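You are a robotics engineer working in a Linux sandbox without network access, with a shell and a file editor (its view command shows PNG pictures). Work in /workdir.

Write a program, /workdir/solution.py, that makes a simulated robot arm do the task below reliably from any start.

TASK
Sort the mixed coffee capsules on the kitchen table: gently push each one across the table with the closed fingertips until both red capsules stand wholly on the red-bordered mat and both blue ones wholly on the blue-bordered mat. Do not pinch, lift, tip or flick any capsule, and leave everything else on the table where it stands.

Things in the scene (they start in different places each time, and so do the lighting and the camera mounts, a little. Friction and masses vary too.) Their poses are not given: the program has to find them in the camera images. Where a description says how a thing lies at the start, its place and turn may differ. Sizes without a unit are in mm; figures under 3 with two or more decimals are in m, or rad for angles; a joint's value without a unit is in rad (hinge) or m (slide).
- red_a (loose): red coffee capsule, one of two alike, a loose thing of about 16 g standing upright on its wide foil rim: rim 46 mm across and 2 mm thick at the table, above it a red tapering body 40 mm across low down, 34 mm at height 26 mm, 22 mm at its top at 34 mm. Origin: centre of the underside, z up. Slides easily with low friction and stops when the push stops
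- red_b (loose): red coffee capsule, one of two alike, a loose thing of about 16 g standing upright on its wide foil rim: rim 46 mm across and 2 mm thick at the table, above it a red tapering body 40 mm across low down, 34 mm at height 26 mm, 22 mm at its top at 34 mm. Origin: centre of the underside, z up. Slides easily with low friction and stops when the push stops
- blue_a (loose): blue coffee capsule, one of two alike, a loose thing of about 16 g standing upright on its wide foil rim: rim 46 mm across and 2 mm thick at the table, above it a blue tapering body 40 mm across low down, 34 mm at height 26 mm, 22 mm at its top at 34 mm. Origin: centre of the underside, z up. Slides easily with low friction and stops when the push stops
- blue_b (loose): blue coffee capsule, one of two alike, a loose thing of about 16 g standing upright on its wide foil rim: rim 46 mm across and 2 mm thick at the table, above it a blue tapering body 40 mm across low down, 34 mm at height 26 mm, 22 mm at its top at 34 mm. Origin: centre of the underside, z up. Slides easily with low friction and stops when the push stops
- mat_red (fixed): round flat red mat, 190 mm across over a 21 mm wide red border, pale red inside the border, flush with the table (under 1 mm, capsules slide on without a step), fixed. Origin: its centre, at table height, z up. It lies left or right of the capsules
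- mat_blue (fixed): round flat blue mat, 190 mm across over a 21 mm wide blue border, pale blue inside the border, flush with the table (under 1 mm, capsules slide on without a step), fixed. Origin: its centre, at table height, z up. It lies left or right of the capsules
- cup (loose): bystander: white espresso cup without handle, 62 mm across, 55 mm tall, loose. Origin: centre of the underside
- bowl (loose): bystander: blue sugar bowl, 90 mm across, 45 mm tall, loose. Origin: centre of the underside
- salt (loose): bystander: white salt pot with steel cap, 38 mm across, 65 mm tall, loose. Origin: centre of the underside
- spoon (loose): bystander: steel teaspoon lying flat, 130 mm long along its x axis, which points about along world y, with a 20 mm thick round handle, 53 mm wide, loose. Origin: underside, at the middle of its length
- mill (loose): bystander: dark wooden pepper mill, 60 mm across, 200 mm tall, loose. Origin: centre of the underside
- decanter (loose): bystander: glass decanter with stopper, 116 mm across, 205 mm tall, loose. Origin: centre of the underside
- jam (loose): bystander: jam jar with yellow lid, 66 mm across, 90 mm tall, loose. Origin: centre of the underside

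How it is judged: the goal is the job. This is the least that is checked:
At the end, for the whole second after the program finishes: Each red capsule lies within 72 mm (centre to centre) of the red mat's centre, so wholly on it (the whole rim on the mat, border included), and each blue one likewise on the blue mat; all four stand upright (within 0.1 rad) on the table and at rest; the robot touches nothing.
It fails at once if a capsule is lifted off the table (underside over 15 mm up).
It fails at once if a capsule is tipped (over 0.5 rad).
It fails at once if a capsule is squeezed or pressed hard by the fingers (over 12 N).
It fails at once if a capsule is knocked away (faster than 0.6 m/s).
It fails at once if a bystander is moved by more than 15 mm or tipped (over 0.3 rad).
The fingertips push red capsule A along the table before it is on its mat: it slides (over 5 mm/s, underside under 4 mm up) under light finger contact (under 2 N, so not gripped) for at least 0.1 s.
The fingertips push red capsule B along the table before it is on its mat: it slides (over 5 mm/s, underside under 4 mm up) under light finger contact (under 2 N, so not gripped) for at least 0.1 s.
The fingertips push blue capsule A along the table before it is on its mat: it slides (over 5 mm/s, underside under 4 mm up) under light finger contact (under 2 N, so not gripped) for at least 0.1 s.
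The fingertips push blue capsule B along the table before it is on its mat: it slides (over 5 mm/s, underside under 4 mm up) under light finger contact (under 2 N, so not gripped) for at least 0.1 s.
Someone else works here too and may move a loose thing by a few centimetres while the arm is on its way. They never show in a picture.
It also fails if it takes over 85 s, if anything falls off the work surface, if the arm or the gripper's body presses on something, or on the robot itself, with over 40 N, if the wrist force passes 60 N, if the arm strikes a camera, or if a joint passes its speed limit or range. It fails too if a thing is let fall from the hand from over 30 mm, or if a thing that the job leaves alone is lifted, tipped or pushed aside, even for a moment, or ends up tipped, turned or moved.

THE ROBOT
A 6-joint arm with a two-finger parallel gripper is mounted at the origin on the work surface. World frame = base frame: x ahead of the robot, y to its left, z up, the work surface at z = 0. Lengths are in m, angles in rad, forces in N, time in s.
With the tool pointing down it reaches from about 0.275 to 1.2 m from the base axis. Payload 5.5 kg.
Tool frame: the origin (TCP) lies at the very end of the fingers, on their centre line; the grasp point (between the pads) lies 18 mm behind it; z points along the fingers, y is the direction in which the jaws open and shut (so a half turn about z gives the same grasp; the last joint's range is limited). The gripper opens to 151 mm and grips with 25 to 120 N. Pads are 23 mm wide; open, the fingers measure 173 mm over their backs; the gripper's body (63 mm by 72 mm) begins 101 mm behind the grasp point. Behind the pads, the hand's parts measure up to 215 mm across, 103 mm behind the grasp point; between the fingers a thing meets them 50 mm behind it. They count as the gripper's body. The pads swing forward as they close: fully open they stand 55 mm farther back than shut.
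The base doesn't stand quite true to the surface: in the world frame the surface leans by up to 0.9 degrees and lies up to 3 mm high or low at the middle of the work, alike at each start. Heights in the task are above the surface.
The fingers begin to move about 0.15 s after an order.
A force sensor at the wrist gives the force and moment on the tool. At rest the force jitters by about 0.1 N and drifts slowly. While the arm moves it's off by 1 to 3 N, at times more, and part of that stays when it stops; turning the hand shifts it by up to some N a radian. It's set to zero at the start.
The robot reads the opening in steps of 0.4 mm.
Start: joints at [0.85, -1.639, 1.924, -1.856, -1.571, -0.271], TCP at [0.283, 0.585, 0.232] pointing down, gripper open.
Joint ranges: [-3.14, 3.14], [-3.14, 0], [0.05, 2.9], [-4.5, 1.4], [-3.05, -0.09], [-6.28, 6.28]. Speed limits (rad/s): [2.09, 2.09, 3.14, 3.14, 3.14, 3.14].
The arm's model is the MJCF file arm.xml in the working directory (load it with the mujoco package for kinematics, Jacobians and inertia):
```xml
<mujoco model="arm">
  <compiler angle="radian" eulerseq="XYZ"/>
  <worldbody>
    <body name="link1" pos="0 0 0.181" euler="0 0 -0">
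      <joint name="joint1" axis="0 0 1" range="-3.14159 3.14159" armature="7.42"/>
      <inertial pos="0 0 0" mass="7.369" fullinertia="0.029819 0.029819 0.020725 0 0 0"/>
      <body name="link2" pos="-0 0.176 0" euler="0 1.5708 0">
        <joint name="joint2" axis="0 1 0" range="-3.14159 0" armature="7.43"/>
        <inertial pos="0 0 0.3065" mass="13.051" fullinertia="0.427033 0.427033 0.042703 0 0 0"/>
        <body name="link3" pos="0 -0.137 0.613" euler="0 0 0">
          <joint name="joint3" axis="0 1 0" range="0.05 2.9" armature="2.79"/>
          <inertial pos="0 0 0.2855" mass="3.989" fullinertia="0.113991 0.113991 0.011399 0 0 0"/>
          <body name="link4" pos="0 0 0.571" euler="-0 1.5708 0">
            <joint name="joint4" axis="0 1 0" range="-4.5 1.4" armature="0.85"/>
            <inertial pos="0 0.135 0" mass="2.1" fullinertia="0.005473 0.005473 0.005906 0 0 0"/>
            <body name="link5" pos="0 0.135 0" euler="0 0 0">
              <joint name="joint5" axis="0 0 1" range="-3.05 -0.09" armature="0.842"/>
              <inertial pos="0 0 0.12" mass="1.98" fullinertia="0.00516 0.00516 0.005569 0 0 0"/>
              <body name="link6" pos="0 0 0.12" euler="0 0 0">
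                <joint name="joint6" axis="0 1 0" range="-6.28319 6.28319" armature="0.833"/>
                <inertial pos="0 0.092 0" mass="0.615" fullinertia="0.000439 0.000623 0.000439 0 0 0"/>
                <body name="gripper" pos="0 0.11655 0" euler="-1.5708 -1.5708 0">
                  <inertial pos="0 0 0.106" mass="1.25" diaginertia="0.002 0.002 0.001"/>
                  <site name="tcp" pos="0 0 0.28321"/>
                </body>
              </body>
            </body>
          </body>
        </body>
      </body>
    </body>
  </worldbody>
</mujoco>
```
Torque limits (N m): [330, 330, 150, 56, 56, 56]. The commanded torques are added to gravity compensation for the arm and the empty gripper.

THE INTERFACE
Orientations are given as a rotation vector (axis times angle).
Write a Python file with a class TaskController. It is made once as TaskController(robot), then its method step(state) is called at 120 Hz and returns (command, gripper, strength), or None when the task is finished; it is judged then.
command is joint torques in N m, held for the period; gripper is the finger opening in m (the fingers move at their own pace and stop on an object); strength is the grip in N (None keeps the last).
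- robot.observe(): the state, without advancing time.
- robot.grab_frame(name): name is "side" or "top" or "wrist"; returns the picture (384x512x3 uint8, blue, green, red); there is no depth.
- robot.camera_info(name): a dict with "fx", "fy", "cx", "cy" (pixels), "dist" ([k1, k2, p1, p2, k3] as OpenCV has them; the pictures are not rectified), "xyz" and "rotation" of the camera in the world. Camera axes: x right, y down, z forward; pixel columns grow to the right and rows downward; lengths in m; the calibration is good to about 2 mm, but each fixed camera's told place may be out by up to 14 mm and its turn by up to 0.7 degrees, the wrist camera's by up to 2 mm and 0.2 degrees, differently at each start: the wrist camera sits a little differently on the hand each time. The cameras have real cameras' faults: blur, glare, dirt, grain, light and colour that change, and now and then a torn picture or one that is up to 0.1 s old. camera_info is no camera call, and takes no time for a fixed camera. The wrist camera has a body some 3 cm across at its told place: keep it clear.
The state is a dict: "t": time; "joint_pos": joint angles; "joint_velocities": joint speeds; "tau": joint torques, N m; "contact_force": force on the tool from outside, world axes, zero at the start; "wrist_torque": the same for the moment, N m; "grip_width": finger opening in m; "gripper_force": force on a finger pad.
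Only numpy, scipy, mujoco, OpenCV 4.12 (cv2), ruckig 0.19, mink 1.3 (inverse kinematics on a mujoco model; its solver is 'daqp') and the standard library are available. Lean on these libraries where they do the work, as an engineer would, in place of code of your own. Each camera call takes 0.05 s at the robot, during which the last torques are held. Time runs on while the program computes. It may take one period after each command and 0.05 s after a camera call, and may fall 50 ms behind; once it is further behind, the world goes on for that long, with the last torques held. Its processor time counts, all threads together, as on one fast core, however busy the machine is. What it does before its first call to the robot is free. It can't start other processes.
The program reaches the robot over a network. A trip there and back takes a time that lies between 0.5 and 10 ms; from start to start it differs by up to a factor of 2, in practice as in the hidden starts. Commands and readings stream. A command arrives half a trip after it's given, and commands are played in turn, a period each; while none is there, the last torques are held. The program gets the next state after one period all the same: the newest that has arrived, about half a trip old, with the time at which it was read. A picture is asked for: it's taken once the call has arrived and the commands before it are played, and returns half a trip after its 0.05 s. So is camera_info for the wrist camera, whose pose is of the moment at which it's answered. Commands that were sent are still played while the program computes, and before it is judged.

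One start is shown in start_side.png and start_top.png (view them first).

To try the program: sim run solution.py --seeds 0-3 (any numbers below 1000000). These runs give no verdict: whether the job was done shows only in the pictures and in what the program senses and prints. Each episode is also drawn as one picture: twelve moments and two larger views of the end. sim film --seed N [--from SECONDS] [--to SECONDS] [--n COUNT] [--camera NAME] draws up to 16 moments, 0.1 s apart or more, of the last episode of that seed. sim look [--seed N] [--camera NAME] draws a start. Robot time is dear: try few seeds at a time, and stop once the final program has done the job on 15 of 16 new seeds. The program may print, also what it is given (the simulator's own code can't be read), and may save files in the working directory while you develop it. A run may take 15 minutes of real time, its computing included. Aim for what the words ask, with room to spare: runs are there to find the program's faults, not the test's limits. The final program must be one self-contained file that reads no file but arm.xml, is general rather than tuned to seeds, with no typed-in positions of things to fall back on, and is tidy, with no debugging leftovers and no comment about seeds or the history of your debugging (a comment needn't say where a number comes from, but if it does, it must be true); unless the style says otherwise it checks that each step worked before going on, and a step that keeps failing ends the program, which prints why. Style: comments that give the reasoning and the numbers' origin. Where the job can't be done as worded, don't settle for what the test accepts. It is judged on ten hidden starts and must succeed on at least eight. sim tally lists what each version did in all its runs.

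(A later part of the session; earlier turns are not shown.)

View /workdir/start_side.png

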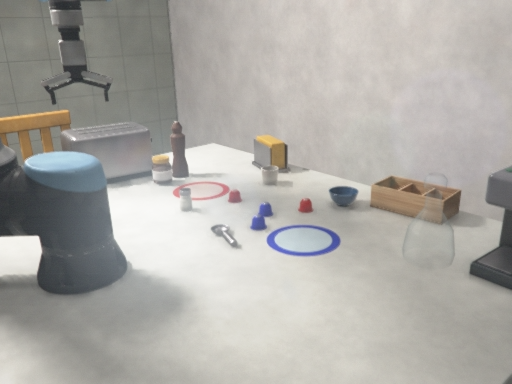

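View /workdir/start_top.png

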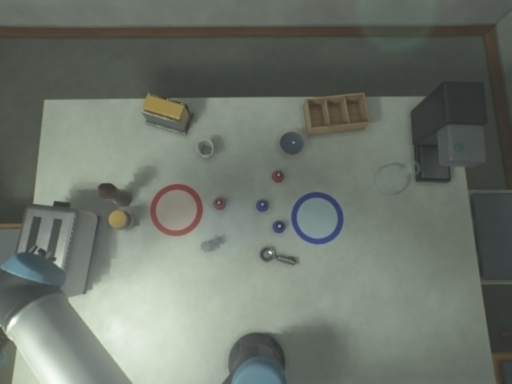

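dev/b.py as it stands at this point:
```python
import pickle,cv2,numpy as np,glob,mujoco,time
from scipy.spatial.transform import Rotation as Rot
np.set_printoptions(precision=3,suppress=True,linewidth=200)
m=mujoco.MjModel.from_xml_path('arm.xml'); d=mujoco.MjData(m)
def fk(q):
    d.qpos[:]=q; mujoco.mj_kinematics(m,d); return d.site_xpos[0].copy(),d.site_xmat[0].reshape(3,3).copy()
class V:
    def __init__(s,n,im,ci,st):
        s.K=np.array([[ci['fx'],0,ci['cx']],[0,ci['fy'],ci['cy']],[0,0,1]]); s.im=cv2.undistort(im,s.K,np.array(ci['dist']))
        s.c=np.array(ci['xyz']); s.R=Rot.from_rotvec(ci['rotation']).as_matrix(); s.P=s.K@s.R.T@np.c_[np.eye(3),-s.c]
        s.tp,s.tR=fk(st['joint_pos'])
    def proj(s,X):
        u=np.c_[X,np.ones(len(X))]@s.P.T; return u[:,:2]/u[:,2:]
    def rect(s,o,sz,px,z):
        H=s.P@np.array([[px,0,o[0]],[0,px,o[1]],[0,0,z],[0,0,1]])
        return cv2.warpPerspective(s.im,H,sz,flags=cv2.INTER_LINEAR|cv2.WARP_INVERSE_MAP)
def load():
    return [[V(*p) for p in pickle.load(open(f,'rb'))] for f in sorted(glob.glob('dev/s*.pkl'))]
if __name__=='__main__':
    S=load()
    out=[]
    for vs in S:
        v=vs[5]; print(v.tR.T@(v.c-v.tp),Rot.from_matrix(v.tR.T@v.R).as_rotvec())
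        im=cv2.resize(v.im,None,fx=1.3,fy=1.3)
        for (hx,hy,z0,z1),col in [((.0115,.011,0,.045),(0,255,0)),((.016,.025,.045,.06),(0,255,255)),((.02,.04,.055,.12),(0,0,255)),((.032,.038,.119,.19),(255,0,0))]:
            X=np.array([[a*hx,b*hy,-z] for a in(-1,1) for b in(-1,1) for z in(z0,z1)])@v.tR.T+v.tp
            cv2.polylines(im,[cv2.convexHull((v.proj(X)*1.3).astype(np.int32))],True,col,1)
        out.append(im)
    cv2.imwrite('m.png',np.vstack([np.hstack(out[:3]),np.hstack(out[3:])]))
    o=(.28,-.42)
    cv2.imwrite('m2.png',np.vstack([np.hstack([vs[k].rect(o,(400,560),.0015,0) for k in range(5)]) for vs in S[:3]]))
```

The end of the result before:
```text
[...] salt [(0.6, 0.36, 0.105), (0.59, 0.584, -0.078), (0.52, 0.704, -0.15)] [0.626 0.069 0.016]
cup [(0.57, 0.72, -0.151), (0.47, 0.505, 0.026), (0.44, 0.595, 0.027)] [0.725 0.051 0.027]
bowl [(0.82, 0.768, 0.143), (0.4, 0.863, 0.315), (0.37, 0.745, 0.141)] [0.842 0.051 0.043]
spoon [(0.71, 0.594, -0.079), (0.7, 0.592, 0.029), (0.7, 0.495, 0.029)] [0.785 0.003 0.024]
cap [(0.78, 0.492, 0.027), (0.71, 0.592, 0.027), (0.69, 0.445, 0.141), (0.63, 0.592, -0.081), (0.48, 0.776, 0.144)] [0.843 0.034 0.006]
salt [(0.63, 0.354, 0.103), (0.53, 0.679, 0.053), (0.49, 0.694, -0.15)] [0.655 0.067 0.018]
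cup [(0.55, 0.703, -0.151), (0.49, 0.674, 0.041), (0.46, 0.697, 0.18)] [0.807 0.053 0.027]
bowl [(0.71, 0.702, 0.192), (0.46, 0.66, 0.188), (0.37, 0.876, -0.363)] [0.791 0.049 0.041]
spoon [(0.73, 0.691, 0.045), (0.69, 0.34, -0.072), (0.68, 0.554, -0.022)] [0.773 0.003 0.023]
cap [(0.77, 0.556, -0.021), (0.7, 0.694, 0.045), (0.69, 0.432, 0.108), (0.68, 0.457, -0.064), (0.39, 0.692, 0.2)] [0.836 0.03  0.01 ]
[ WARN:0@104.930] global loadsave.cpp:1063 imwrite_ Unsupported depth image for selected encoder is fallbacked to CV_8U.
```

```bash
cd /workdir; cat > solution.py <<'E'
"""Sort four coffee capsules onto two mats by pushing them with the closed fingertips.

The top camera finds the mats, the wrist camera surveys what stands between them, and a
graph search picks straight pushes that keep capsule and hand clear of everything else.
Each push is steered by the wrist camera, and both mats are inspected at the end.

Lengths are in m and angles in rad. The hand always points down; its pose is
(x, y, z, yaw), yaw being the heading of the tool's x axis. Capsules are pushed along that
axis: there the two fingertips form one flat face, and the wrist camera looks at it.
"""
from dataclasses import dataclass

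import cv2
import mujoco
import numpy as np
from ruckig import ControlInterface, InputParameter, Ruckig, Synchronization, Trajectory
from scipy.optimize import linear_sum_assignment
from scipy.sparse.csgraph import dijkstra
from scipy.spatial.transform import Rotation

cv2.setNumThreads(1)  # processor time counts over all threads, so more would gain nothing

PERIOD = 1 / 120
COLOURS = ("red", "blue")

# Sizes from the task description.
RIM_RADIUS = 0.023
CAPSULE_HEIGHT = 0.034
MAT_RADIUS = 0.095
MAT_BORDER = 0.021
TIP_HALF = 0.0115  # the shut fingertips are 23 by 22 mm

# The shut hand as boxes (half size in x, in y, from, to behind the tips): fingertips,
# finger links, body. Fitted to wrist pictures, with about 3 mm added.
HAND_BOXES = ((0.014, 0.014, 0.0, 0.045), (0.022, 0.043, 0.050, 0.130),
              (0.032, 0.038, 0.119, 0.190))

# Heights of the fingertips.
PUSH_Z = 0.013    # the table may be 8 mm off here: still above the rim and low on the body
POISE_Z = 0.050   # just above the capsules, for a last look before going down
TRAVEL_Z = 0.105  # 40 mm above the salt pot, the tallest thing between the mats
SURVEY_Z = 0.280  # 75 mm above the decanter, the tallest thing in the list

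CONTACT = TIP_HALF + 0.019           # tip centre to capsule centre while pushing
SEAT = TIP_HALF + RIM_RADIUS + 0.007  # the same on going down: 7 mm clear of the rim
SLOT_RADIUS = 0.034  # two capsules this far either side of a mat's centre stand 22 mm apart
ON_MAT = 0.055       # accepted distance from the centre: 17 mm inside the 72 mm allowed

# Limits for x, y, z and yaw. Joint 6 turns at the yaw rate plus the base's rate, which is
# below 0.9 rad/s at these speeds, so it stays under its 3.14 rad/s.
FAST = np.array([0.35, 0.35, 0.25, 1.8])
SLOW = np.array([0.07, 0.07, 0.07, 0.5])
ACCELERATION = np.array([1.2, 1.2, 1.2, 6.0])
JERK = 10 * ACCELERATION
TOUCH_SPEED = 0.025
PUSH_SPEED = 0.075   # an eighth of the speed that counts as knocking a capsule away
FORCE_LIMIT = 6.0    # twice the sensor's error in motion, half of what a capsule may bear
LAST_START = 76.0    # no push is begun that would run past this time; 85 s are allowed


class Failure(Exception):
    """The job cannot go on; the message says why."""


def unit(angle):
    return np.array([np.cos(angle), np.sin(angle)])


def heading(vector):
    return np.arctan2(vector[1], vector[0])


def wrap(angle):
    return (angle + np.pi) % (2 * np.pi) - np.pi


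def distance(a, b):
    return np.linalg.norm(np.subtract(a, b), axis=-1)


# ---------------------------------------------------------------------------- vision

@dataclass(frozen=True)
class Shape:
    """A bystander: its size, and the circles (radius, height) by which it is recognised."""
    radius: float
    height: float
    rings: tuple


# Sizes are the description's; the rings were fitted to wrist pictures. The order runs from
# the easiest to find to the hardest, as each is blanked out before the next is sought.
BYSTANDERS = {
    "bowl": Shape(0.045, 0.045, ((0.043, 0.045),)),
    "spoon": Shape(0.027, 0.020, ((0.024, 0.008),)),
    "cup": Shape(0.031, 0.055, ((0.028, 0.055),)),
    "salt": Shape(0.019, 0.065, ((0.017, 0.064),)),
}
HANDLE_RADIUS = 0.012
HANDLE_STATIONS = np.arange(0.035, 0.100, 0.012)  # along the handle from the spoon's bowl


class Grid:
    """A level raster in the world: columns run along x and rows along y."""

    def __init__(self, centre, half, step):
        count = np.ceil(np.broadcast_to(half, 2) / step).astype(int)
        self.origin = centre - count * step
        self.size = tuple(int(n) for n in 2 * count + 1)
        self.step = step

    def radii(self, reach):
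        """Distance from the middle, and direction, of each cell of a filter kernel."""
        n = int(np.ceil(reach / self.step))
        y, x = np.mgrid[-n:n + 1, -n:n + 1].astype(np.float32)
        return np.hypot(x, y) * self.step, np.arctan2(y, x)

    def peak(self, score):
        """The highest score and its place, refined by a parabola along each axis."""
        _, best, _, (col, row) = cv2.minMaxLoc(score)
        cell = np.array([col, row], float)
        for axis, (line, i) in enumerate(((score[row], col), (score[:, col], row))):
            if 0 < i < len(line) - 1:
                bend = line[i - 1] - 2 * line[i] + line[i + 1]
                if bend < 0:
                    cell[axis] += 0.5 * (line[i - 1] - line[i + 1]) / bend
        return best, self.origin + cell * self.step

    def blank(self, score, xy, radius):
        cell = np.round((xy - self.origin) / self.step).astype(int)
        cv2.circle(score, tuple(map(int, cell)), int(radius / self.step), 0, -1)


def correlate(image, kernel):
    return cv2.filter2D(image, -1, kernel, borderType=cv2.BORDER_CONSTANT)


class View:
    """One undistorted picture, with the means to resample it onto level planes."""

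    def __init__(self, frame, info, hand=None):
        matrix = np.array([[info["fx"], 0, info["cx"]], [0, info["fy"], info["cy"]], [0, 0, 1]])
        self.eye = np.array(info["xyz"])
        turn = Rotation.from_rotvec(info["rotation"]).as_matrix()
        self.projection = matrix @ turn.T @ np.c_[np.eye(3), -self.eye]
        image = cv2.undistort(frame, matrix, np.array(info["dist"])).astype(np.float32)

        # Most of any picture is bare table, so dividing by the median colour takes out
        # exposure and tint. Logarithms and ratios then take out the shadows.
        image /= np.median(image[::8, ::8].reshape(-1, 3), axis=0) + 1
        blue, green, red = cv2.split(image)
        total = blue + green + red + 0.15
        self.chroma = {"red": (red - cv2.max(green, blue)) / total,
                       "blue": (blue - cv2.max(green, red)) / total}
        self.shade = cv2.log(total)
        self.green = green  # dark on the bodies of both colours, bright on their top disc

        self.free = np.zeros(frame.shape[:2], np.float32)  # 1 where the scene can be seen
        self.free[2:-2, 2:-2] = 1
        if hand is not None:
            position, axes = hand
            for x, y, start, end in HAND_BOXES:
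                corners = [(i, j, -k) for i in (-x, x) for j in (-y, y) for k in (start, end)]
                self.paint_out(self.free, position + np.array(corners) @ axes.T)
        self.unexplained = self.free.copy()  # the same, less the things already found

    def project(self, points):
        pixels = points @ self.projection[:, :3].T + self.projection[:, 3]
        return pixels[:, :2] / pixels[:, 2:]

    def paint_out(self, mask, points):
        cv2.fillConvexPoly(mask, cv2.convexHull(np.round(self.project(points)).astype(np.int32)), 0)

    def explain(self, xy, foot_radius, top_radius, height):
        """Blank out a thing, so that its edges are not taken for those of another."""
        circle = unit(np.linspace(0, 2 * np.pi, 16, endpoint=False)).T
        self.paint_out(self.unexplained, np.vstack(
            [np.c_[xy + r * circle, np.full(16, z)]
             for r, z in ((foot_radius, 0.0), (top_radius, height))]))

    def resample(self, channel, grid, z):
        plane = np.array([[grid.step, 0, grid.origin[0]], [0, grid.step, grid.origin[1]],
                          [0, 0, z], [0, 0, 1]])
        return cv2.warpPerspective(channel, self.projection @ plane, grid.size,
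                                   flags=cv2.INTER_LINEAR | cv2.WARP_INVERSE_MAP)

    def sample(self, channel, points, z):
        pixels = self.project(np.c_[points, np.full(len(points), z)]).astype(np.float32)
        return cv2.remap(channel, pixels[None], None, cv2.INTER_LINEAR)[0]

    def footprint(self, z):
        """Centre and half size of a box round the upper picture, where the hand is not."""
        rows, cols = self.free.shape
        pixels = np.array([[0, 0, 1], [cols, 0, 1], [0, 0.7 * rows, 1], [cols, 0.7 * rows, 1]])
        rays = pixels @ np.linalg.inv(self.projection[:, :3]).T
        points = self.eye[:2] + rays[:, :2] * (z - self.eye[2]) / rays[:, 2:]
        return (points.max(0) + points.min(0)) / 2, np.ptp(points, axis=0) / 2

    def mat_evidence(self, grid, colour):
        """Per place: colour on a mat's border less that beside it, and the share in view."""
        free = self.resample(self.free, grid, 0.0)
        coloured = np.clip(self.resample(self.chroma[colour], grid, 0.0) / 0.15, 0, 1) * free
        radius, _ = grid.radii(MAT_RADIUS + MAT_BORDER / 2)
        off_middle = np.abs(radius - (MAT_RADIUS - MAT_BORDER / 2)) / MAT_BORDER
        kernel = (np.cos(np.pi * off_middle) * (off_middle < 1)).astype(np.float32)
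        border = np.maximum(kernel, 0)
        return correlate(coloured, kernel / border.sum()), correlate(free, border / border.sum())

    def ring_evidence(self, grid, ring):
        """Per place: how well edges follow a circle round it, and the share in view.

        Only the direction of an edge counts, not its sign or strength, because white and
        steel things may be lighter or darker than the table, and only by a little.
        """
        ring_radius, z = ring
        free = cv2.erode(self.resample(self.unexplained, grid, z), np.ones((3, 3)))
        shade = cv2.GaussianBlur(self.resample(self.shade, grid, z), (0, 0), 0.8)
        gx, gy = cv2.Sobel(shade, -1, 1, 0, scale=1 / 8), cv2.Sobel(shade, -1, 0, 1, scale=1 / 8)
        weight = free / (gx * gx + gy * gy + 0.012 ** 2)  # steps under 1.2 % a cell are grain
        radius, angle = grid.radii(ring_radius + 3 * grid.step)
        band = np.exp(-0.5 * ((radius - ring_radius) / (0.9 * grid.step)) ** 2)
        band /= band.sum()
        along = (correlate((gx * gx - gy * gy) * weight, band * np.cos(2 * angle))
                 + correlate(2 * gx * gy * weight, band * np.sin(2 * angle)))
        return along, correlate(free, band)

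    def find_capsules(self):
        """The capsules in view, as (colour, xy).

        Each has a bright disc in a dark ring on its top. That stays distinct where the
        body merges with a mat's border, and it lies at a known height.
        """
        centre, half = self.footprint(CAPSULE_HEIGHT)
        grid = Grid(centre, half, self.eye[2] / 300)  # about one cell per pixel
        radius, _ = grid.radii(0.011)
        template = np.clip((0.0072 - radius) / 0.002, -0.5, 0.5)
        template = template - template.mean()
        margin = len(template) // 2
        score = cv2.matchTemplate(self.resample(self.green, grid, CAPSULE_HEIGHT), template,
                                  cv2.TM_CCOEFF_NORMED)
        score = np.pad(score, margin)
        score *= cv2.erode(self.resample(self.free, grid, CAPSULE_HEIGHT),
                           np.ones((margin + 2, margin + 2)))
        circle = unit(np.linspace(0, 2 * np.pi, 24, endpoint=False)).T
        found = []
        for _ in range(16):
            best, xy = grid.peak(score)
            if best < 0.6:
                break
            grid.blank(score, xy, 0.015)
            # The body must show its colour on most of a circle at half height.
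            body = xy + 0.017 * circle
            seen = self.sample(self.free, body, 0.016) > 0.9
            for colour in COLOURS:
                chroma = self.sample(self.chroma[colour], body, 0.016)[seen]
                if seen.mean() > 0.5 and np.mean(chroma > 0.1) > 0.6:
                    found.append((colour, xy, best, np.median(chroma)))
                    self.explain(xy, RIM_RADIUS + 0.002, 0.016, CAPSULE_HEIGHT)
        return found

    def handle_evidence(self, xy, angles):
        """Per direction from the spoon's bowl: the contrast across a handle lying there."""
        along, across = np.meshgrid(np.linspace(0.045, 0.095, 8), np.linspace(-0.010, 0.010, 11))
        points = xy + (unit(angles).T[:, None] * along.reshape(-1, 1)
                       + unit(angles + np.pi / 2).T[:, None] * across.reshape(-1, 1))
        shade, free = (self.sample(channel, points.reshape(-1, 2), 0.010).reshape(-1, 11, 8)
                       for channel in (self.shade, self.unexplained))
        usable = (free[:, 1:] > 0.99) & (free[:, :-1] > 0.99)
        # Averaging lengthwise first keeps only the edges that run the handle's way.
        return np.abs((np.diff(shade, axis=1) * usable).mean(2)).sum(1)
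E
cat > dev/d.py <<'E'
import sys; sys.path[:0]=['dev','.']
from b import *
import solution as s
from scipy.optimize import least_squares
def views(f):
    return [s.View(im,ci,fk(st['joint_pos']) if n=='wrist' else None) for n,im,ci,st in pickle.load(open(f,'rb'))]
for f in sorted(glob.glob('dev/s*.pkl')):
    t=time.process_time();vs=views(f); print(f,(time.process_time()-t)/9)
    tr=[]
    for k,v in enumerate(vs[1:]):
        t=time.process_time(); D=v.find_capsules(); print('  ',k,'%.0fms'%((time.process_time()-t)*1e3),[(c[0],(p*1e3).round(1).tolist(),round(b,2),round(float(ch),2)) for c,p,b,ch in D])
        for c,p,b,ch in D:
            for T in tr:
                if s.distance(T[0][0],p)<.012: T.append((p,v.eye)); break
            else: tr.append([(p,v.eye)])
    for T in tr:
        if len(T)>3:
            r=least_squares(lambda x:np.concatenate([e[:2]+(p-e[:2])*(x[2]-e[2])/(.034-e[2])-x[:2] for p,e in T]),[*T[0][0],.034]); print('     tri',r.x*1e3-[0,0,34],len(T),np.abs(r.fun).max()*1e3)
    g=s.Grid(np.array([.6,0]),(.4,.6),.004)
    for c in s.COLOURS:
        a,b=vs[0].mat_evidence(g,c); print('  top',c,g.peak(a/(b+.3)),end='')
        g2=s.Grid(g.peak(a/(b+.3))[1],.15,.002); E=[v.mat_evidence(g2,c) for v in vs[1:5]]; print(g2.peak(sum(a for a,b in E)/(sum(b for a,b in E)+.3)))
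    g=s.Grid(np.array([.56,0]),(.33,.33),.0015)
    for n,sh in s.BYSTANDERS.items():
        t=time.process_time();E=[v.ring_evidence(g,sh.rings[0]) for v in vs[1:5]];t=time.process_time()-t
        sc=sum(a for a,b in E)/(sum(b for a,b in E)+.5); b,p=g.peak(sc); g.blank(sc,p,.03)
        print('  ',n,round(b,2),p,'next',g.peak(sc),'%.0fms'%(t*250),end=' ')
        g3=s.Grid(p,sh.radius+.05,.0015); o=[]
        for v in vs[1:]:
            a,bb=v.ring_evidence(g3,sh.rings[0]); b,pp=g3.peak(a); o.append('%.2f/%.0f'%(b,s.distance(p,pp)*1e3))
        print(*o)
        if n=='spoon':
            A=np.radians(np.arange(-180,180,3.)); e=sum(v.handle_evidence(p,A) for v in vs[1:5]); print('    handle',np.degrees(A[e.argmax()]),e.max(),e[np.abs(s.wrap(A-A[e.argmax()]))>.5].max())
            for v in vs[1:]:
                for d in s.HANDLE_STATIONS: v.explain(p+d*s.unit(A[e.argmax()]),.014,.014,.02)
        for v in vs[1:]: v.explain(p,sh.radius+.002,sh.radius+.002,sh.height)
E
sed -i 's/for d in s.HANDLE_STATIONS: v.explain(p+d\*/for dd in s.HANDLE_STATIONS: v.explain(p+dd*/' dev/d.py; python dev/d.py
```

```text
dev/s1799219702464.pkl 0.0124115508888889
Traceback (most recent call last):
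  File "/workdir/dev/d.py", line 11, in <module>
    t=time.process_time(); D=v.find_capsules(); print('  ',k,'%.0fms'%((time.process_time()-t)*1e3),[(c[0],(p*1e3).round(1).tolist(),round(b,2),round(float(ch),2)) for c,p,b,ch in D])
                             ~~~~~~~~~~~~~~~^^
  File "/workdir/solution.py", line 239, in find_capsules
    score = cv2.matchTemplate(self.resample(self.green, grid, CAPSULE_HEIGHT), template,
cv2.error: OpenCV(4.12.0) /io/opencv/modules/imgproc/src/templmatch.cpp:1168: error: (-215:Assertion failed) (depth == CV_8U || depth == CV_32F) && type == _templ.type() && _img.dims() <= 2 in function 'matchTemplate'
```

```bash
cd /workdir; sed -i 's/        self.step = step/        self.step = float(step)/' solution.py; python dev/d.py
```

```text
dev/s1799219702464.pkl 0.011945194777777779
   0 16ms [('r', [419.4, 106.2], 0.71, 0.17)]
   1 12ms [('b', [532.1, 2.7], 0.71, 0.15)]
   2 12ms [('b', [532.7, 1.2], 0.75, 0.11)]
   3 11ms []
   4 8ms []
   5 9ms [('b', [702.8, -62.2], 0.66, 0.15)]
   6 8ms [('r', [546.6, 118.3], 0.68, 0.18), ('b', [533.4, 6.4], 0.6, 0.18)]
   7 8ms [('r', [545.4, 118.1], 0.75, 0.14), ('b', [530.7, 6.3], 0.65, 0.15)]
     tri [532.058   4.018  -5.569] 4 2.2911239757160295
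  top red (0.5488982796669006, array([0.505, 0.249]))(0.7539863586425781, array([0.495, 0.242]))
  top blue (0.5680226683616638, array([ 0.528, -0.241]))(0.7773606181144714, array([ 0.52 , -0.244]))
   bowl 0.68 [ 0.75  -0.132] next (0.38804709911346436, array([0.856, 0.21 ])) 57ms 0.00/136 0.36/1 0.84/1 0.61/53 0.36/47 0.46/2 0.07/113 0.01/106
   spoon 0.73 [ 0.401 -0.011] next (0.6766357421875, array([ 0.702, -0.063])) 55ms 0.86/1 0.88/0 0.81/1 0.00/110 0.84/1 0.38/6 0.77/7 0.81/4
    handle -96.00000000000001 4.740304 0.32693756
   cup 0.63 [0.752 0.167] next (0.36585792899131775, array([ 0.856, -0.307])) 57ms 0.83/0 0.63/53 0.00/115 0.00/115 0.00/115 0.00/115 0.85/6 0.33/54
   salt 0.55 [0.433 0.106] next (0.5447660684585571, array([0.315, 0.051])) 36ms 0.41/5 0.76/2 0.00/98 0.00/98 0.12/47 0.06/49 0.52/18 0.59/26
dev/s1799219703047.pkl 0.010974076000000011
   0 10ms []
   1 11ms [('b', [527.7, 17.6], 0.75, 0.19)]
   2 15ms [('r', [475.7, -59.5], 0.76, 0.17), ('b', [571.7, -84.9], 0.75, 0.19), ('b', [528.2, 16.6], 0.75, 0.21), ('r', [650.4, -0.4], 0.7, 0.17)]
   3 13ms []
   4 9ms [('r', [474.4, -58.5], 0.69, 0.15), ('b', [527.0, 17.1], 0.65, 0.21)]
   5 9ms [('r', [651.1, 0.1], 0.73, 0.16), ('b', [572.4, -84.4], 0.64, 0.19), ('b', [528.5, 17.1], 0.63, 0.24)]
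   6 9ms [('r', [652.5, 1.9], 0.7, 0.16)]
   7 8ms [('b', [529.0, 18.9], 0.73, 0.18)]
     tri [528.079  17.518  -1.371] 5 1.378056688154921
  top red (0.5316444039344788, array([ 0.483, -0.273]))(0.7864954471588135, array([ 0.482, -0.263]))
  top blue (0.5660240650177002, array([0.481, 0.232]))(0.7552638649940491, array([0.48, 0.24]))
   bowl 0.7 [0.729 0.147] next (0.404510498046875, array([0.7  , 0.123])) 56ms 0.88/2 0.85/1 0.00/136 0.00/136 0.01/105 0.02/53 0.89/3 0.47/63
   spoon 0.65 [ 0.33  -0.053] next (0.5710760354995728, array([ 0.711, -0.172])) 58ms 0.77/6 0.83/1 0.82/1 0.19/63 0.85/1 0.04/81 0.08/71 0.50/8
    handle -99.0 4.925164 0.39527994
   cup 0.64 [ 0.708 -0.171] next (0.4069534242153168, array([0.683, 0.125])) 54ms 0.00/115 0.08/82 0.81/1 0.81/1 0.39/55 0.04/87 0.00/115 0.00/115
   salt 0.58 [0.341 0.118] next (0.43543383479118347, array([ 0.558, -0.098])) 34ms 0.69/1 0.80/0 0.00/98 0.00/98 0.04/79 0.00/98 0.34/49 0.70/1
dev/s1799219703146.pkl 0.008055825111111137
   0 9ms []
   1 13ms [('b', [627.2, 71.1], 0.79, 0.17), ('b', [485.3, 36.5], 0.74, 0.15), ('r', [421.8, -17.8], 0.68, 0.16), ('r', [712.5, 32.4], 0.67, 0.19)]
   2 12ms [('b', [485.3, 34.5], 0.69, 0.18), ('r', [422.0, -19.6], 0.69, 0.16), ('r', [712.7, 31.0], 0.65, 0.2)]
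   3 11ms []
   4 8ms [('r', [420.9, -18.4], 0.72, 0.16), ('b', [484.1, 35.4], 0.66, 0.16)]
   5 7ms [('r', [424.5, -19.1], 0.81, 0.17), ('r', [713.4, 31.3], 0.74, 0.17), ('b', [487.0, 35.3], 0.64, 0.21)]
   6 8ms [('b', [629.8, 71.7], 0.73, 0.16), ('r', [425.4, -17.0], 0.71, 0.16), ('r', [714.9, 33.2], 0.69, 0.17), ('b', [488.5, 37.1], 0.68, 0.18)]
   7 9ms [('b', [486.5, 37.1], 0.72, 0.16), ('r', [423.6, -16.5], 0.72, 0.15)]
     tri [485.348  36.422  -4.539] 6 1.4107344180294135
     tri [421.034 -18.425  -5.715] 6 1.598078482744958
     tri [714.723  32.291  -4.598] 4 1.5180047968156307
  top red (0.6085838675498962, array([0.539, 0.26 ]))(0.7708051204681396, array([0.544, 0.257]))
  top blue (0.5715405344963074, array([ 0.509, -0.258]))(0.7831835746765137, array([ 0.52 , -0.266]))
   bowl 0.7 [0.776 0.201] next (0.41658928990364075, array([ 0.768, -0.106])) 56ms 0.95/1 0.41/3 0.00/136 0.00/136 0.00/136 0.00/136 0.97/1 0.31/45
   spoon 0.68 [ 0.328 -0.084] next (0.5279613137245178, array([ 0.781, -0.108])) 58ms 0.76/0 0.77/1 0.84/1 0.26/62 0.82/1 0.06/65 0.08/104 0.14/17
    handle -99.0 5.8223457 1.8252456
   cup 0.64 [ 0.781 -0.107] next (0.3870590031147003, array([ 0.89 , -0.244])) 59ms 0.00/76 0.75/3 0.82/0 0.42/4 0.00/115 0.64/2 0.07/39 0.00/115
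   salt 0.48 [0.355 0.129] next (0.3709523379802704, array([ 0.351, -0.118])) 35ms 0.60/0 0.61/0 0.00/98 0.00/98 0.00/98 0.00/98 0.38/49 0.32/35
dev/s1799219704616.pkl 0.00842177900000005
   0 14ms [('r', [434.3, 48.3], 0.64, 0.17), ('b', [455.3, 118.9], 0.63, 0.18)]
   1 11ms [('b', [455.6, 117.6], 0.71, 0.2), ('r', [627.4, 15.2], 0.68, 0.21), ('r', [435.4, 48.2], 0.63, 0.19), ('b', [698.9, -23.3], 0.61, 0.21)]
   2 10ms [('r', [627.5, 13.6], 0.69, 0.17), ('b', [698.7, -24.4], 0.64, 0.21)]
   3 11ms []
   4 9ms [('r', [433.9, 46.3], 0.71, 0.16)]
   5 8ms [('r', [628.9, 14.4], 0.74, 0.16), ('b', [699.9, -23.5], 0.71, 0.16)]
   6 10ms [('r', [628.5, 13.5], 0.63, 0.17), ('b', [456.5, 116.2], 0.62, 0.21)]
   7 8ms [('r', [434.4, 45.8], 0.69, 0.18)]
     tri [433.861  46.95   -4.001] 4 0.9205492333446419
     tri [628.381  14.326  -4.755] 4 0.7978745787714132
  top red (0.5375029444694519, array([ 0.475, -0.263]))(0.7808606624603271, array([ 0.48 , -0.264]))
  top blue (0.5628107190132141, array([0.537, 0.275]))(0.7058694958686829, array([0.536, 0.278]))
   bowl 0.69 [0.724 0.14 ] next (0.4204579293727875, array([0.727, 0.11 ])) 57ms 0.87/0 0.86/0 0.00/136 0.00/136 0.01/100 0.16/50 0.86/5 0.33/45
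   spoon 0.71 [ 0.346 -0.065] next (0.5572329759597778, array([ 0.786, -0.181])) 56ms 0.81/3 0.86/1 0.84/2 0.22/66 0.89/1 0.19/21 0.10/60 0.35/3
    handle -96.00000000000001 6.30282 0.9506158
   cup 0.66 [ 0.783 -0.183] next (0.43827322125434875, array([0.734, 0.111])) 58ms 0.00/115 0.11/42 0.84/1 0.81/1 0.02/77 0.11/20 0.00/115 0.00/115
   salt 0.55 [0.383 0.12 ] next (0.45054805278778076, array([0.624, 0.008])) 36ms 0.65/0 0.72/0 0.00/98 0.00/98 0.00/98 0.00/98 0.46/55 0.43/38
dev/s1799219718262.pkl 0.009198159888888982
   0 13ms []
   1 11ms [('b', [591.1, 28.0], 0.74, 0.14), ('r', [492.2, 28.1], 0.7, 0.14), ('b', [446.3, 140.7], 0.7, 0.14)]
   2 10ms [('r', [593.4, -80.5], 0.71, 0.18), ('r', [492.5, 27.1], 0.68, 0.14), ('b', [591.2, 27.2], 0.67, 0.14)]
   3 10ms []
   4 8ms [('r', [491.8, 27.3], 0.61, 0.15)]
   5 9ms [('r', [492.6, 27.6], 0.73, 0.13), ('b', [592.4, 27.4], 0.66, 0.14)]
   6 10ms [('b', [592.7, 29.9], 0.72, 0.13), ('r', [493.5, 29.9], 0.7, 0.12), ('b', [446.9, 143.3], 0.69, 0.16)]
   7 8ms [('r', [492.8, 29.7], 0.71, 0.11)]
     tri [591.725  28.393  -4.119] 4 1.6868500286036057
     tri [492.344  28.413  -1.652] 6 1.584479217824633
  top red (0.5893598198890686, array([0.512, 0.245]))(0.7503275871276855, array([0.515, 0.246]))
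  top blue (0.5587986707687378, array([ 0.549, -0.252]))(0.7552316784858704, array([ 0.549, -0.25 ]))
   bowl 0.76 [0.768 0.142] next (0.32760265469551086, array([ 0.863, -0.217])) 55ms 0.95/0 0.95/0 0.00/136 0.00/136 0.00/136 0.03/89 0.95/3 0.17/34
   spoon 0.69 [ 0.329 -0.053] next (0.6189619302749634, array([ 0.72, -0.15])) 56ms 0.77/1 0.86/1 0.84/1 0.21/66 0.83/1 0.08/94 0.09/25 0.47/3
    handle -84.0 4.8780036 1.4970806
   cup 0.62 [ 0.72  -0.151] next (0.32486802339553833, array([ 0.83 , -0.278])) 56ms 0.00/115 0.20/35 0.81/2 0.83/1 0.38/55 0.24/32 0.00/115 0.00/115
   salt 0.55 [0.359 0.105] next (0.41837483644485474, array([ 0.607, -0.081])) 38ms 0.62/1 0.82/1 0.00/98 0.00/98 0.09/83 0.00/98 0.39/45 0.42/31
dev/s1799219719698.pkl 0.008081909444444375
   0 10ms []
   1 10ms [('r', [694.1, 44.6], 0.75, 0.14), ('b', [430.2, 110.1], 0.72, 0.15), ('r', [555.4, -20.5], 0.69, 0.19)]
   2 10ms [('r', [555.3, -21.9], 0.76, 0.18), ('b', [455.6, -64.6], 0.75, 0.15)]
   3 13ms []
   4 10ms [('b', [454.3, -63.2], 0.74, 0.15), ('r', [554.4, -20.7], 0.72, 0.15)]
   5 8ms [('r', [694.1, 44.0], 0.75, 0.16), ('r', [556.1, -21.3], 0.62, 0.17)]
   6 9ms [('r', [696.7, 47.0], 0.78, 0.14), ('r', [558.6, -18.2], 0.64, 0.17)]
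   7 8ms [('r', [556.9, -18.1], 0.64, 0.16)]
     tri [556.221 -20.296  -3.069] 6 1.8406034973886127
  top red (0.5502108335494995, array([ 0.498, -0.235]))(0.7610294222831726, array([ 0.497, -0.235]))
  top blue (0.5522582530975342, array([0.52 , 0.282]))(0.6981545090675354, array([0.521, 0.282]))
   bowl 0.65 [0.701 0.191] next (0.43382343649864197, array([0.659, 0.188])) 57ms 0.88/0 0.43/2 0.00/136 0.00/136 0.00/136 0.00/136 0.61/6 0.47/5
   spoon 0.68 [ 0.342 -0.075] next (0.6406915187835693, array([ 0.456, -0.063])) 54ms 0.72/1 0.82/0 0.85/1 0.27/63 0.87/1 0.13/73 0.06/78 0.27/8
    handle -87.0 5.750392 0.572087
   cup 0.65 [ 0.705 -0.152] next (0.3953523337841034, array([0.674, 0.041])) 57ms 0.00/115 0.04/81 0.82/0 0.83/1 0.46/51 0.17/21 0.00/115 0.00/115
   salt 0.58 [0.353 0.103] next (0.46176743507385254, array([0.445, 0.122])) 36ms 0.80/0 0.64/0 0.01/83 0.00/98 0.06/55 0.00/98 0.42/47 0.63/1
```

```bash
cd /workdir; cat > dev/e.py <<'E'
import sys; sys.path[:0]=['dev','.']
from b import *
import solution as s
def views(f):
    return [s.View(im,ci,fk(st['joint_pos']) if n=='wrist' else None) for n,im,ci,st in pickle.load(open(f,'rb'))]
T=[];PR=[]
for f in sorted(glob.glob('dev/s*.pkl')):
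    vs=views(f); vr=[V(*p) for p in pickle.load(open(f,'rb'))]
    for v,w in zip(vs[1:],vr[1:]):
        for c,p,b,ch in v.find_capsules():
            T.append(w.rect(p-.03,(120,120),.0005,.034))
            C=s.unit(np.linspace(0,6.28,32)).T
            PR.append([[np.median(v.sample(ch,p+r*C,.034)) for r in np.arange(0,.022,.001)] for ch in (v.green,v.chroma[c],v.shade)])
    g=s.Grid(np.array([.6,0]),(.4,.6),.004)
    for c in s.COLOURS:
        a,b=vs[0].mat_evidence(g,c); p=g.peak(a/(b+.3))[1]
        g2=s.Grid(p,.13,.001); 
        for k,v in enumerate(vs[1:]):
            R=[]
            for z in np.arange(-.01,.0101,.001):
                a,b=v.ring_evidence(g2,(.095,z)); a2,b2=v.ring_evidence(g2,(.074,z)); R.append((g2.peak(a+a2)[0],z,*g2.peak(a+a2)[1]))
            if max(R)[0]>1.3: print(c,k,np.array(max(R))*1000)
print(np.mean(PR,0),np.std(PR,0))
T=T[:96];T+=[T[0]*0]*(96-len(T))
cv2.imwrite('m.png',np.vstack([np.hstack(T[i:i+12]) for i in range(0,96,12)]))
E
python dev/e.py
```

View /workdir/m.png

```text
red 0 [1962.237   -1.     494.928  242.231]
blue 3 [1954.558   -4.     520.427 -244.738]
blue 5 [1423.687   -7.     517.543 -246.385]
red 3 [1965.665   -4.     480.694 -262.95 ]
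red 5 [1811.579   -5.     479.705 -264.25 ]
blue 0 [1958.472    2.     480.202  239.459]
red 0 [1927.043   -4.     544.411  256.946]
blue 3 [1961.796   -5.     519.529 -266.584]
blue 5 [1354.67    -8.     517.376 -268.516]
red 3 [1961.772   -8.     478.733 -264.714]
red 5 [1827.815   -8.     476.766 -266.107]
blue 0 [1680.673   -0.     535.606  277.773]
red 0 [1956.688    1.     514.716  245.847]
blue 3 [1944.218   -2.     548.593 -250.271]
red 3 [1964.368   -5.     496.311 -235.241]
red 5 [1777.082   -5.     495.511 -236.019]
blue 0 [1604.642   -0.     520.904  281.429]
[[ 1.043  1.045  1.051  1.059  1.05   0.953  0.655  0.289  0.125  0.116  0.198  0.328  0.408  0.443  0.483  0.537  0.554  0.548  0.548  0.571  0.62   0.706]
 [-0.006 -0.006 -0.006 -0.005 -0.003  0.004  0.024  0.093  0.232  0.308  0.282  0.23   0.21   0.197  0.174  0.148  0.134  0.127  0.12   0.105  0.072  0.037]
 [ 1.165  1.166  1.171  1.179  1.17   1.084  0.741  0.058 -0.411 -0.368  0.005  0.386  0.562  0.63   0.683  0.729  0.746  0.73   0.719  0.739  0.773  0.839]] [[0.246 0.247 0.249 0.248 0.244 0.213 0.129 0.092 0.096 0.099 0.089 0.068 0.061 0.064 0.069 0.091 0.122 0.15  0.174 0.2   0.215 0.215]
 [0.015 0.015 0.015 0.015 0.015 0.017 0.021 0.038 0.09  0.113 0.081 0.045 0.032 0.032 0.034 0.037 0.042 0.048 0.053 0.06  0.048 0.028]
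 [0.204 0.203 0.204 0.204 0.199 0.189 0.166 0.262 0.391 0.375 0.255 0.136 0.1   0.1   0.105 0.123 0.147 0.169 0.19  0.214 0.23  0.242]]
```

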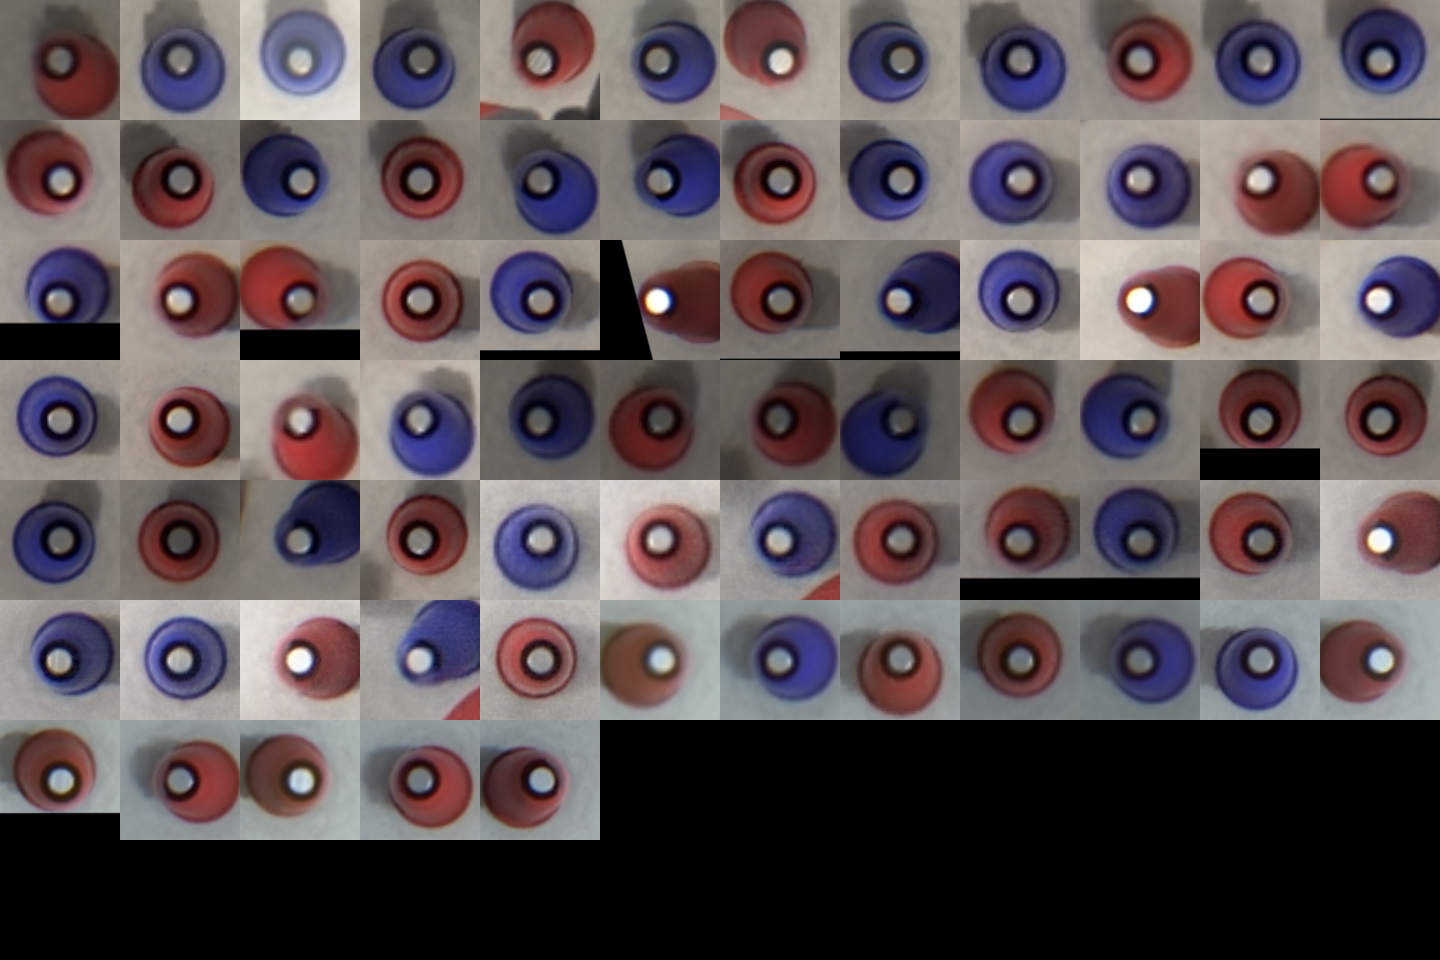

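```bash
cd /workdir; python - <<'E'
s=open('solution.py').read()
a=s.index('        self.chroma = {"red"'); b=s.index('        self.shade = cv2.log')
s=s[:a]+'''        # Pure red or blue only: the second term cancels orange wood and the greenish bowl.
        self.chroma = {"red": (red - green - np.abs(green - blue)) / total,
                       "blue": (blue - green - np.abs(green - red)) / total}
'''+s[b:]
a=s.index('        radius, _ = grid.radii(0.011)'); b=s.index('        circle = unit(np.linspace(0, 2 * np.pi, 24')
s=s[:a]+'''        # Normalised correlation in a round window. In wrist pictures the disc ends at a
        # radius of 6.3 mm and the ring at 10 mm.
        radius, _ = grid.radii(0.010)
        window = np.clip((0.010 - radius) / grid.step + 0.5, 0, 1)
        window /= window.sum()
        template = np.clip((0.0063 - radius) / 0.003, -0.5, 0.5)
        template -= (template * window).sum()
        template /= np.sqrt((template ** 2 * window).sum())
        image = self.resample(self.green, grid, CAPSULE_HEIGHT)
        variance = correlate(image * image, window) - correlate(image, window) ** 2
        score = correlate(image, template * window) / np.sqrt(np.abs(variance) + 0.03 ** 2)
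        score *= correlate(self.resample(self.free, grid, CAPSULE_HEIGHT), window) > 0.99
'''+s[b:]
s=s.replace("np.mean(chroma > 0.1) > 0.6","np.mean(chroma > 0.05) > 0.6").replace("if best < 0.6:","if best < 0.65:")
s=s.replace("body = xy + 0.017 * circle","body = xy + 0.015 * circle")
open('solution.py','w').write(s)
E
python dev/d.py | cut -c1-190
```

```text
dev/s1799219702464.pkl 0.010259547888888894
   0 31ms [('r', [419.0, 106.2], 0.97, 0.2), ('r', [545.9, 115.0], 0.93, 0.19)]
   1 32ms [('b', [532.1, 2.5], 0.94, 0.17), ('r', [546.1, 114.7], 0.94, 0.1), ('r', [419.4, 105.7], 0.9, 0.18), ('b', [702.8, -62.4], 0.88, 0.2)]
   2 29ms [('b', [532.7, 1.7], 0.96, 0.11), ('b', [703.0, -62.9], 0.91, 0.16)]
   3 29ms []
   4 29ms [('b', [531.3, 1.7], 0.92, 0.11)]
   5 28ms [('b', [703.2, -62.3], 0.94, 0.18), ('b', [533.3, 2.1], 0.88, 0.12)]
   6 29ms [('r', [546.3, 119.0], 0.95, 0.21), ('b', [532.6, 6.6], 0.95, 0.19), ('r', [419.6, 110.0], 0.9, 0.22)]
   7 27ms [('r', [545.7, 118.6], 0.97, 0.14), ('b', [531.5, 6.4], 0.96, 0.18)]
     tri [545.965 116.329   4.078] 4 1.8509459091332476
     tri [532.131   3.493  -3.235] 6 3.0067731122345895
  top red (0.559428334236145, array([0.505, 0.25 ]))(0.7649922966957092, array([0.495, 0.242]))
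  top blue (0.6173111796379089, array([ 0.528, -0.241]))(0.8077574968338013, array([ 0.521, -0.245]))
   bowl 0.68 [ 0.75  -0.132] next (0.38804709911346436, array([0.856, 0.21 ])) 45ms 0.00/136 0.36/1 0.84/1 0.61/53 0.36/47 0.46/2 0.07/113 0.01/106
   spoon 0.73 [ 0.401 -0.011] next (0.4880951941013336, array([0.754, 0.167])) 45ms 0.86/1 0.88/0 0.81/1 0.00/110 0.84/1 0.38/6 0.77/7 0.81/4
    handle -96.00000000000001 4.740304 0.31095606
   cup 0.63 [0.752 0.167] next (0.36585792899131775, array([ 0.856, -0.307])) 45ms 0.83/0 0.63/53 0.00/115 0.00/115 0.00/115 0.00/115 0.85/6 0.33/54
   salt 0.54 [0.315 0.051] next (0.42778822779655457, array([ 0.531, -0.007])) 28ms 0.78/1 0.57/1 0.32/38 0.00/98 0.42/2 0.00/98 0.02/68 0.82/3
dev/s1799219703047.pkl 0.008744836777777772
   0 26ms []
   1 29ms [('b', [527.8, 17.5], 0.96, 0.21), ('r', [650.6, 0.4], 0.92, 0.2)]
   2 29ms [('r', [651.0, -0.0], 0.97, 0.19), ('b', [528.2, 17.0], 0.95, 0.23), ('r', [475.5, -59.3], 0.95, 0.19), ('b', [571.9, -84.9], 0.93, 0.21)]
   3 26ms []
   4 26ms [('r', [474.9, -58.7], 0.98, 0.19), ('b', [527.6, 17.4], 0.96, 0.23), ('r', [650.1, 0.3], 0.92, 0.26), ('b', [571.0, -84.3], 0.89, 0.22)]
   5 22ms [('r', [651.1, 0.3], 0.98, 0.19), ('b', [528.4, 17.4], 0.93, 0.25), ('r', [476.0, -58.9], 0.93, 0.3), ('b', [572.5, -84.2], 0.93, 0.24)]
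   6 21ms [('b', [530.2, 19.1], 0.96, 0.23), ('r', [652.7, 2.0], 0.95, 0.17)]
   7 21ms [('b', [529.5, 19.1], 0.97, 0.21), ('r', [652.2, 2.0], 0.93, 0.27)]
     tri [528.556  17.984  -1.327] 6 1.3113733916647607
     tri [651.569   0.818  -0.939] 6 1.254629719218081
  top red (0.5326058268547058, array([ 0.483, -0.273]))(0.7931012511253357, array([ 0.481, -0.262]))
  top blue (0.5613797903060913, array([0.482, 0.232]))(0.8021828532218933, array([0.48 , 0.239]))
   bowl 0.7 [0.729 0.147] next (0.404510498046875, array([0.7  , 0.123])) 35ms 0.88/2 0.85/1 0.00/136 0.00/136 0.01/105 0.02/53 0.89/3 0.47/63
   spoon 0.65 [ 0.33  -0.053] next (0.5710760354995728, array([ 0.711, -0.172])) 37ms 0.77/6 0.83/1 0.82/1 0.19/63 0.85/1 0.04/81 0.08/71 0.50/8
    handle -99.0 4.925164 0.39527994
   cup 0.64 [ 0.708 -0.171] next (0.4069534242153168, array([0.683, 0.125])) 36ms 0.00/115 0.08/82 0.81/1 0.81/1 0.39/55 0.04/87 0.00/115 0.00/115
   salt 0.58 [0.341 0.118] next (0.4380170404911041, array([ 0.629, -0.004])) 26ms 0.69/1 0.80/0 0.00/98 0.00/98 0.04/79 0.00/98 0.34/49 0.70/1
dev/s1799219703146.pkl 0.0058537770000000044
   0 22ms [('r', [421.2, -17.0], 0.82, 0.2)]
   1 23ms [('b', [627.3, 70.9], 0.97, 0.18), ('b', [484.9, 36.2], 0.96, 0.17), ('r', [712.9, 32.1], 0.92, 0.23), ('r', [421.3, -18.1], 0.9, 0.18)]
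   2 22ms [('r', [421.4, -19.5], 0.95, 0.19), ('r', [712.6, 31.1], 0.91, 0.22), ('b', [484.8, 33.1], 0.84, 0.2)]
   3 22ms []
   4 22ms [('b', [484.2, 35.7], 0.96, 0.22), ('r', [420.7, -18.5], 0.95, 0.2)]
   5 21ms [('r', [713.6, 31.5], 0.98, 0.21), ('b', [486.4, 35.3], 0.96, 0.23), ('r', [425.6, -18.8], 0.76, 0.22)]
   6 21ms [('b', [629.7, 71.9], 0.97, 0.18), ('r', [715.0, 33.2], 0.96, 0.23), ('r', [424.9, -17.1], 0.96, 0.18), ('b', [487.9, 37.0], 0.95, 0.2)]
   7 20ms [('r', [423.1, -16.9], 0.96, 0.18), ('b', [486.3, 37.2], 0.96, 0.18), ('b', [628.4, 72.0], 0.93, 0.26)]
     tri [420.741 -18.684  -5.448] 7 1.4103757269418593
     tri [485.088  36.116  -3.883] 6 2.2421208687700283
     tri [714.524  32.222  -3.457] 4 1.5265817495641043
  top red (0.6250824928283691, array([0.539, 0.26 ]))(0.790286123752594, array([0.544, 0.257]))
  top blue (0.6111816763877869, array([ 0.509, -0.258]))(0.8145298361778259, array([ 0.52 , -0.266]))
   bowl 0.7 [0.776 0.201] next (0.41658928990364075, array([ 0.768, -0.106])) 33ms 0.95/1 0.41/3 0.00/136 0.00/136 0.00/136 0.00/136 0.97/1 0.31/45
   spoon 0.68 [ 0.328 -0.084] next (0.5279613137245178, array([ 0.781, -0.108])) 36ms 0.76/0 0.77/1 0.84/1 0.26/62 0.82/1 0.07/65 0.08/104 0.14/17
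    handle -99.0 5.8223457 1.8252456
   cup 0.64 [ 0.781 -0.107] next (0.3870590031147003, array([ 0.89 , -0.244])) 36ms 0.00/76 0.75/3 0.82/0 0.42/4 0.00/115 0.64/2 0.07/39 0.00/115
   salt 0.48 [0.355 0.129] next (0.3709523379802704, array([ 0.351, -0.118])) 22ms 0.60/0 0.61/0 0.00/98 0.00/98 0.00/98 0.00/98 0.38/49 0.32/35
dev/s1799219704616.pkl 0.005394233666666655
   0 23ms [('r', [433.9, 48.0], 0.91, 0.2), ('b', [454.8, 118.5], 0.87, 0.22)]
   1 21ms [('b', [455.0, 118.0], 0.96, 0.22), ('r', [627.7, 15.1], 0.96, 0.25), ('r', [434.4, 47.9], 0.93, 0.22), ('b', [699.3, -23.1], 0.88, 0.25)]
   2 21ms [('b', [699.2, -24.0], 0.93, 0.24), ('r', [627.9, 14.2], 0.93, 0.19)]
   3 20ms []
   4 21ms [('r', [433.9, 46.8], 0.98, 0.19), ('r', [626.9, 14.2], 0.9, 0.27)]
   5 21ms [('b', [700.0, -23.4], 0.98, 0.2), ('r', [628.7, 14.8], 0.97, 0.19)]
   6 22ms [('b', [699.7, -24.4], 0.95, 0.23), ('r', [628.3, 13.6], 0.94, 0.2), ('b', [455.8, 116.7], 0.91, 0.24), ('r', [435.5, 46.5], 0.83, 0.28)]
   7 21ms [('r', [434.0, 46.1], 0.97, 0.2), ('r', [626.8, 13.5], 0.92, 0.27)]
     tri [433.651  46.992  -2.931] 5 0.7214778460793436
     tri [628.279  14.306  -2.357] 6 0.8421674427313234
     tri [700.172 -23.9    -2.488] 4 0.7802681956584832
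  top red (0.5497961640357971, array([ 0.475, -0.263]))(0.7958548665046692, array([ 0.48 , -0.264]))
  top blue (0.5524100661277771, array([0.537, 0.275]))(0.7492684125900269, array([0.536, 0.277]))
   bowl 0.69 [0.724 0.14 ] next (0.4204579293727875, array([0.727, 0.11 ])) 35ms 0.87/0 0.86/0 0.00/136 0.00/136 0.01/100 0.16/50 0.86/5 0.33/45
   spoon 0.71 [ 0.346 -0.065] next (0.5572329759597778, array([ 0.786, -0.181])) 36ms 0.81/3 0.86/1 0.84/2 0.22/66 0.89/1 0.19/21 0.10/60 0.35/3
    handle -96.00000000000001 6.30282 0.9506158
   cup 0.66 [ 0.783 -0.183] next (0.43827322125434875, array([0.734, 0.111])) 37ms 0.00/115 0.11/42 0.84/1 0.81/1 0.02/77 0.11/20 0.00/115 0.00/115
   salt 0.55 [0.383 0.12 ] next (0.44675546884536743, array([0.625, 0.008])) 22ms 0.65/0 0.72/0 0.00/98 0.00/98 0.00/98 0.00/98 0.46/55 0.43/38
dev/s1799219718262.pkl 0.005530009111111135
   0 20ms []
   1 22ms [('r', [491.8, 27.7], 0.97, 0.16), ('b', [591.2, 27.7], 0.96, 0.14), ('b', [445.7, 141.0], 0.94, 0.17)]
   2 22ms [('r', [492.0, 27.5], 0.96, 0.17), ('b', [591.4, 27.6], 0.93, 0.18), ('r', [593.5, -80.6], 0.93, 0.21)]
   3 22ms []
   4 22ms [('r', [492.1, 27.8], 0.97, 0.18), ('b', [591.5, 27.8], 0.83, 0.19), ('r', [593.3, -80.3], 0.81, 0.23)]
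   5 21ms [('b', [591.8, 27.8], 0.98, 0.16), ('r', [492.2, 27.7], 0.95, 0.15)]
   6 21ms [('b', [592.3, 29.9], 0.97, 0.15), ('r', [493.0, 29.9], 0.95, 0.16), ('b', [446.4, 143.4], 0.94, 0.18)]
   7 21ms [('r', [492.8, 29.7], 0.95, 0.16), ('b', [592.2, 29.9], 0.82, 0.18)]
     tri [492.259  28.404  -0.496] 6 1.4814696180412354
     tri [591.8    28.47   -0.324] 6 1.4223580160997173
  top red (0.5942949056625366, array([0.512, 0.245]))(0.7694209814071655, array([0.515, 0.246]))
  top blue (0.6291844844818115, array([ 0.549, -0.252]))(0.7681567668914795, array([ 0.549, -0.25 ]))
   bowl 0.76 [0.768 0.142] next (0.32760265469551086, array([ 0.863, -0.217])) 35ms 0.95/0 0.95/0 0.00/136 0.00/136 0.00/136 0.03/89 0.95/3 0.17/34
   spoon 0.69 [ 0.329 -0.053] next (0.6189619302749634, array([ 0.72, -0.15])) 35ms 0.77/1 0.86/1 0.84/1 0.21/66 0.83/1 0.08/94 0.09/25 0.47/3
    handle -84.0 4.8780036 1.4970806
   cup 0.62 [ 0.72  -0.151] next (0.32486802339553833, array([ 0.83 , -0.278])) 36ms 0.00/115 0.20/35 0.81/2 0.83/1 0.38/55 0.24/32 0.00/115 0.00/115
   salt 0.55 [0.359 0.105] next (0.4168854057788849, array([ 0.607, -0.081])) 25ms 0.62/1 0.82/1 0.00/98 0.00/98 0.09/83 0.00/98 0.39/45 0.42/31
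dev/s1799219719698.pkl 0.0056501372222222835
   0 24ms [('b', [430.4, 110.8], 0.89, 0.17)]
   1 21ms [('r', [694.8, 44.6], 0.97, 0.12), ('r', [555.7, -21.0], 0.96, 0.18), ('b', [429.8, 110.4], 0.95, 0.2), ('b', [455.5, -63.8], 0.93, 0.17)]
   2 21ms [('r', [555.6, -21.7], 0.97, 0.17), ('b', [455.4, -64.5], 0.96, 0.19)]
   3 21ms []
   4 20ms [('b', [454.8, -63.4], 0.97, 0.17), ('r', [555.0, -20.6], 0.95, 0.16)]
   5 20ms [('r', [694.5, 44.5], 0.98, 0.16), ('r', [556.0, -21.0], 0.95, 0.22), ('b', [456.0, -63.9], 0.83, 0.26)]
   6 21ms [('r', [558.4, -18.4], 0.98, 0.21), ('r', [697.2, 47.2], 0.97, 0.14), ('b', [432.1, 113.2], 0.91, 0.23)]
   7 21ms [('r', [557.6, -18.2], 0.94, 0.18)]
     tri [556.436 -20.266  -1.819] 6 1.8463845132524088
     tri [454.982 -64.184  -1.791] 4 0.4830733459023212
  top red (0.552756130695343, array([ 0.498, -0.235]))(0.7742022275924683, array([ 0.497, -0.235]))
  top blue (0.5992063283920288, array([0.52 , 0.282]))(0.73628830909729, array([0.521, 0.281]))
   bowl 0.65 [0.701 0.191] next (0.43382343649864197, array([0.659, 0.188])) 34ms 0.88/0 0.43/2 0.00/136 0.00/136 0.00/136 0.00/136 0.61/6 0.47/5
   spoon 0.68 [ 0.342 -0.075] next (0.5869383811950684, array([0.692, 0.045])) 36ms 0.72/1 0.82/0 0.85/1 0.27/63 0.87/1 0.13/73 0.06/78 0.27/8
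    handle -87.0 5.750392 0.48058426
   cup 0.65 [ 0.705 -0.152] next (0.39451926946640015, array([0.674, 0.041])) 50ms 0.00/115 0.04/81 0.82/0 0.83/1 0.46/51 0.17/21 0.00/115 0.00/115
   salt 0.58 [0.353 0.103] next (0.4069623649120331, array([ 0.89 , -0.196])) 33ms 0.80/0 0.64/0 0.01/83 0.00/98 0.06/55 0.00/98 0.42/47 0.63/1
```

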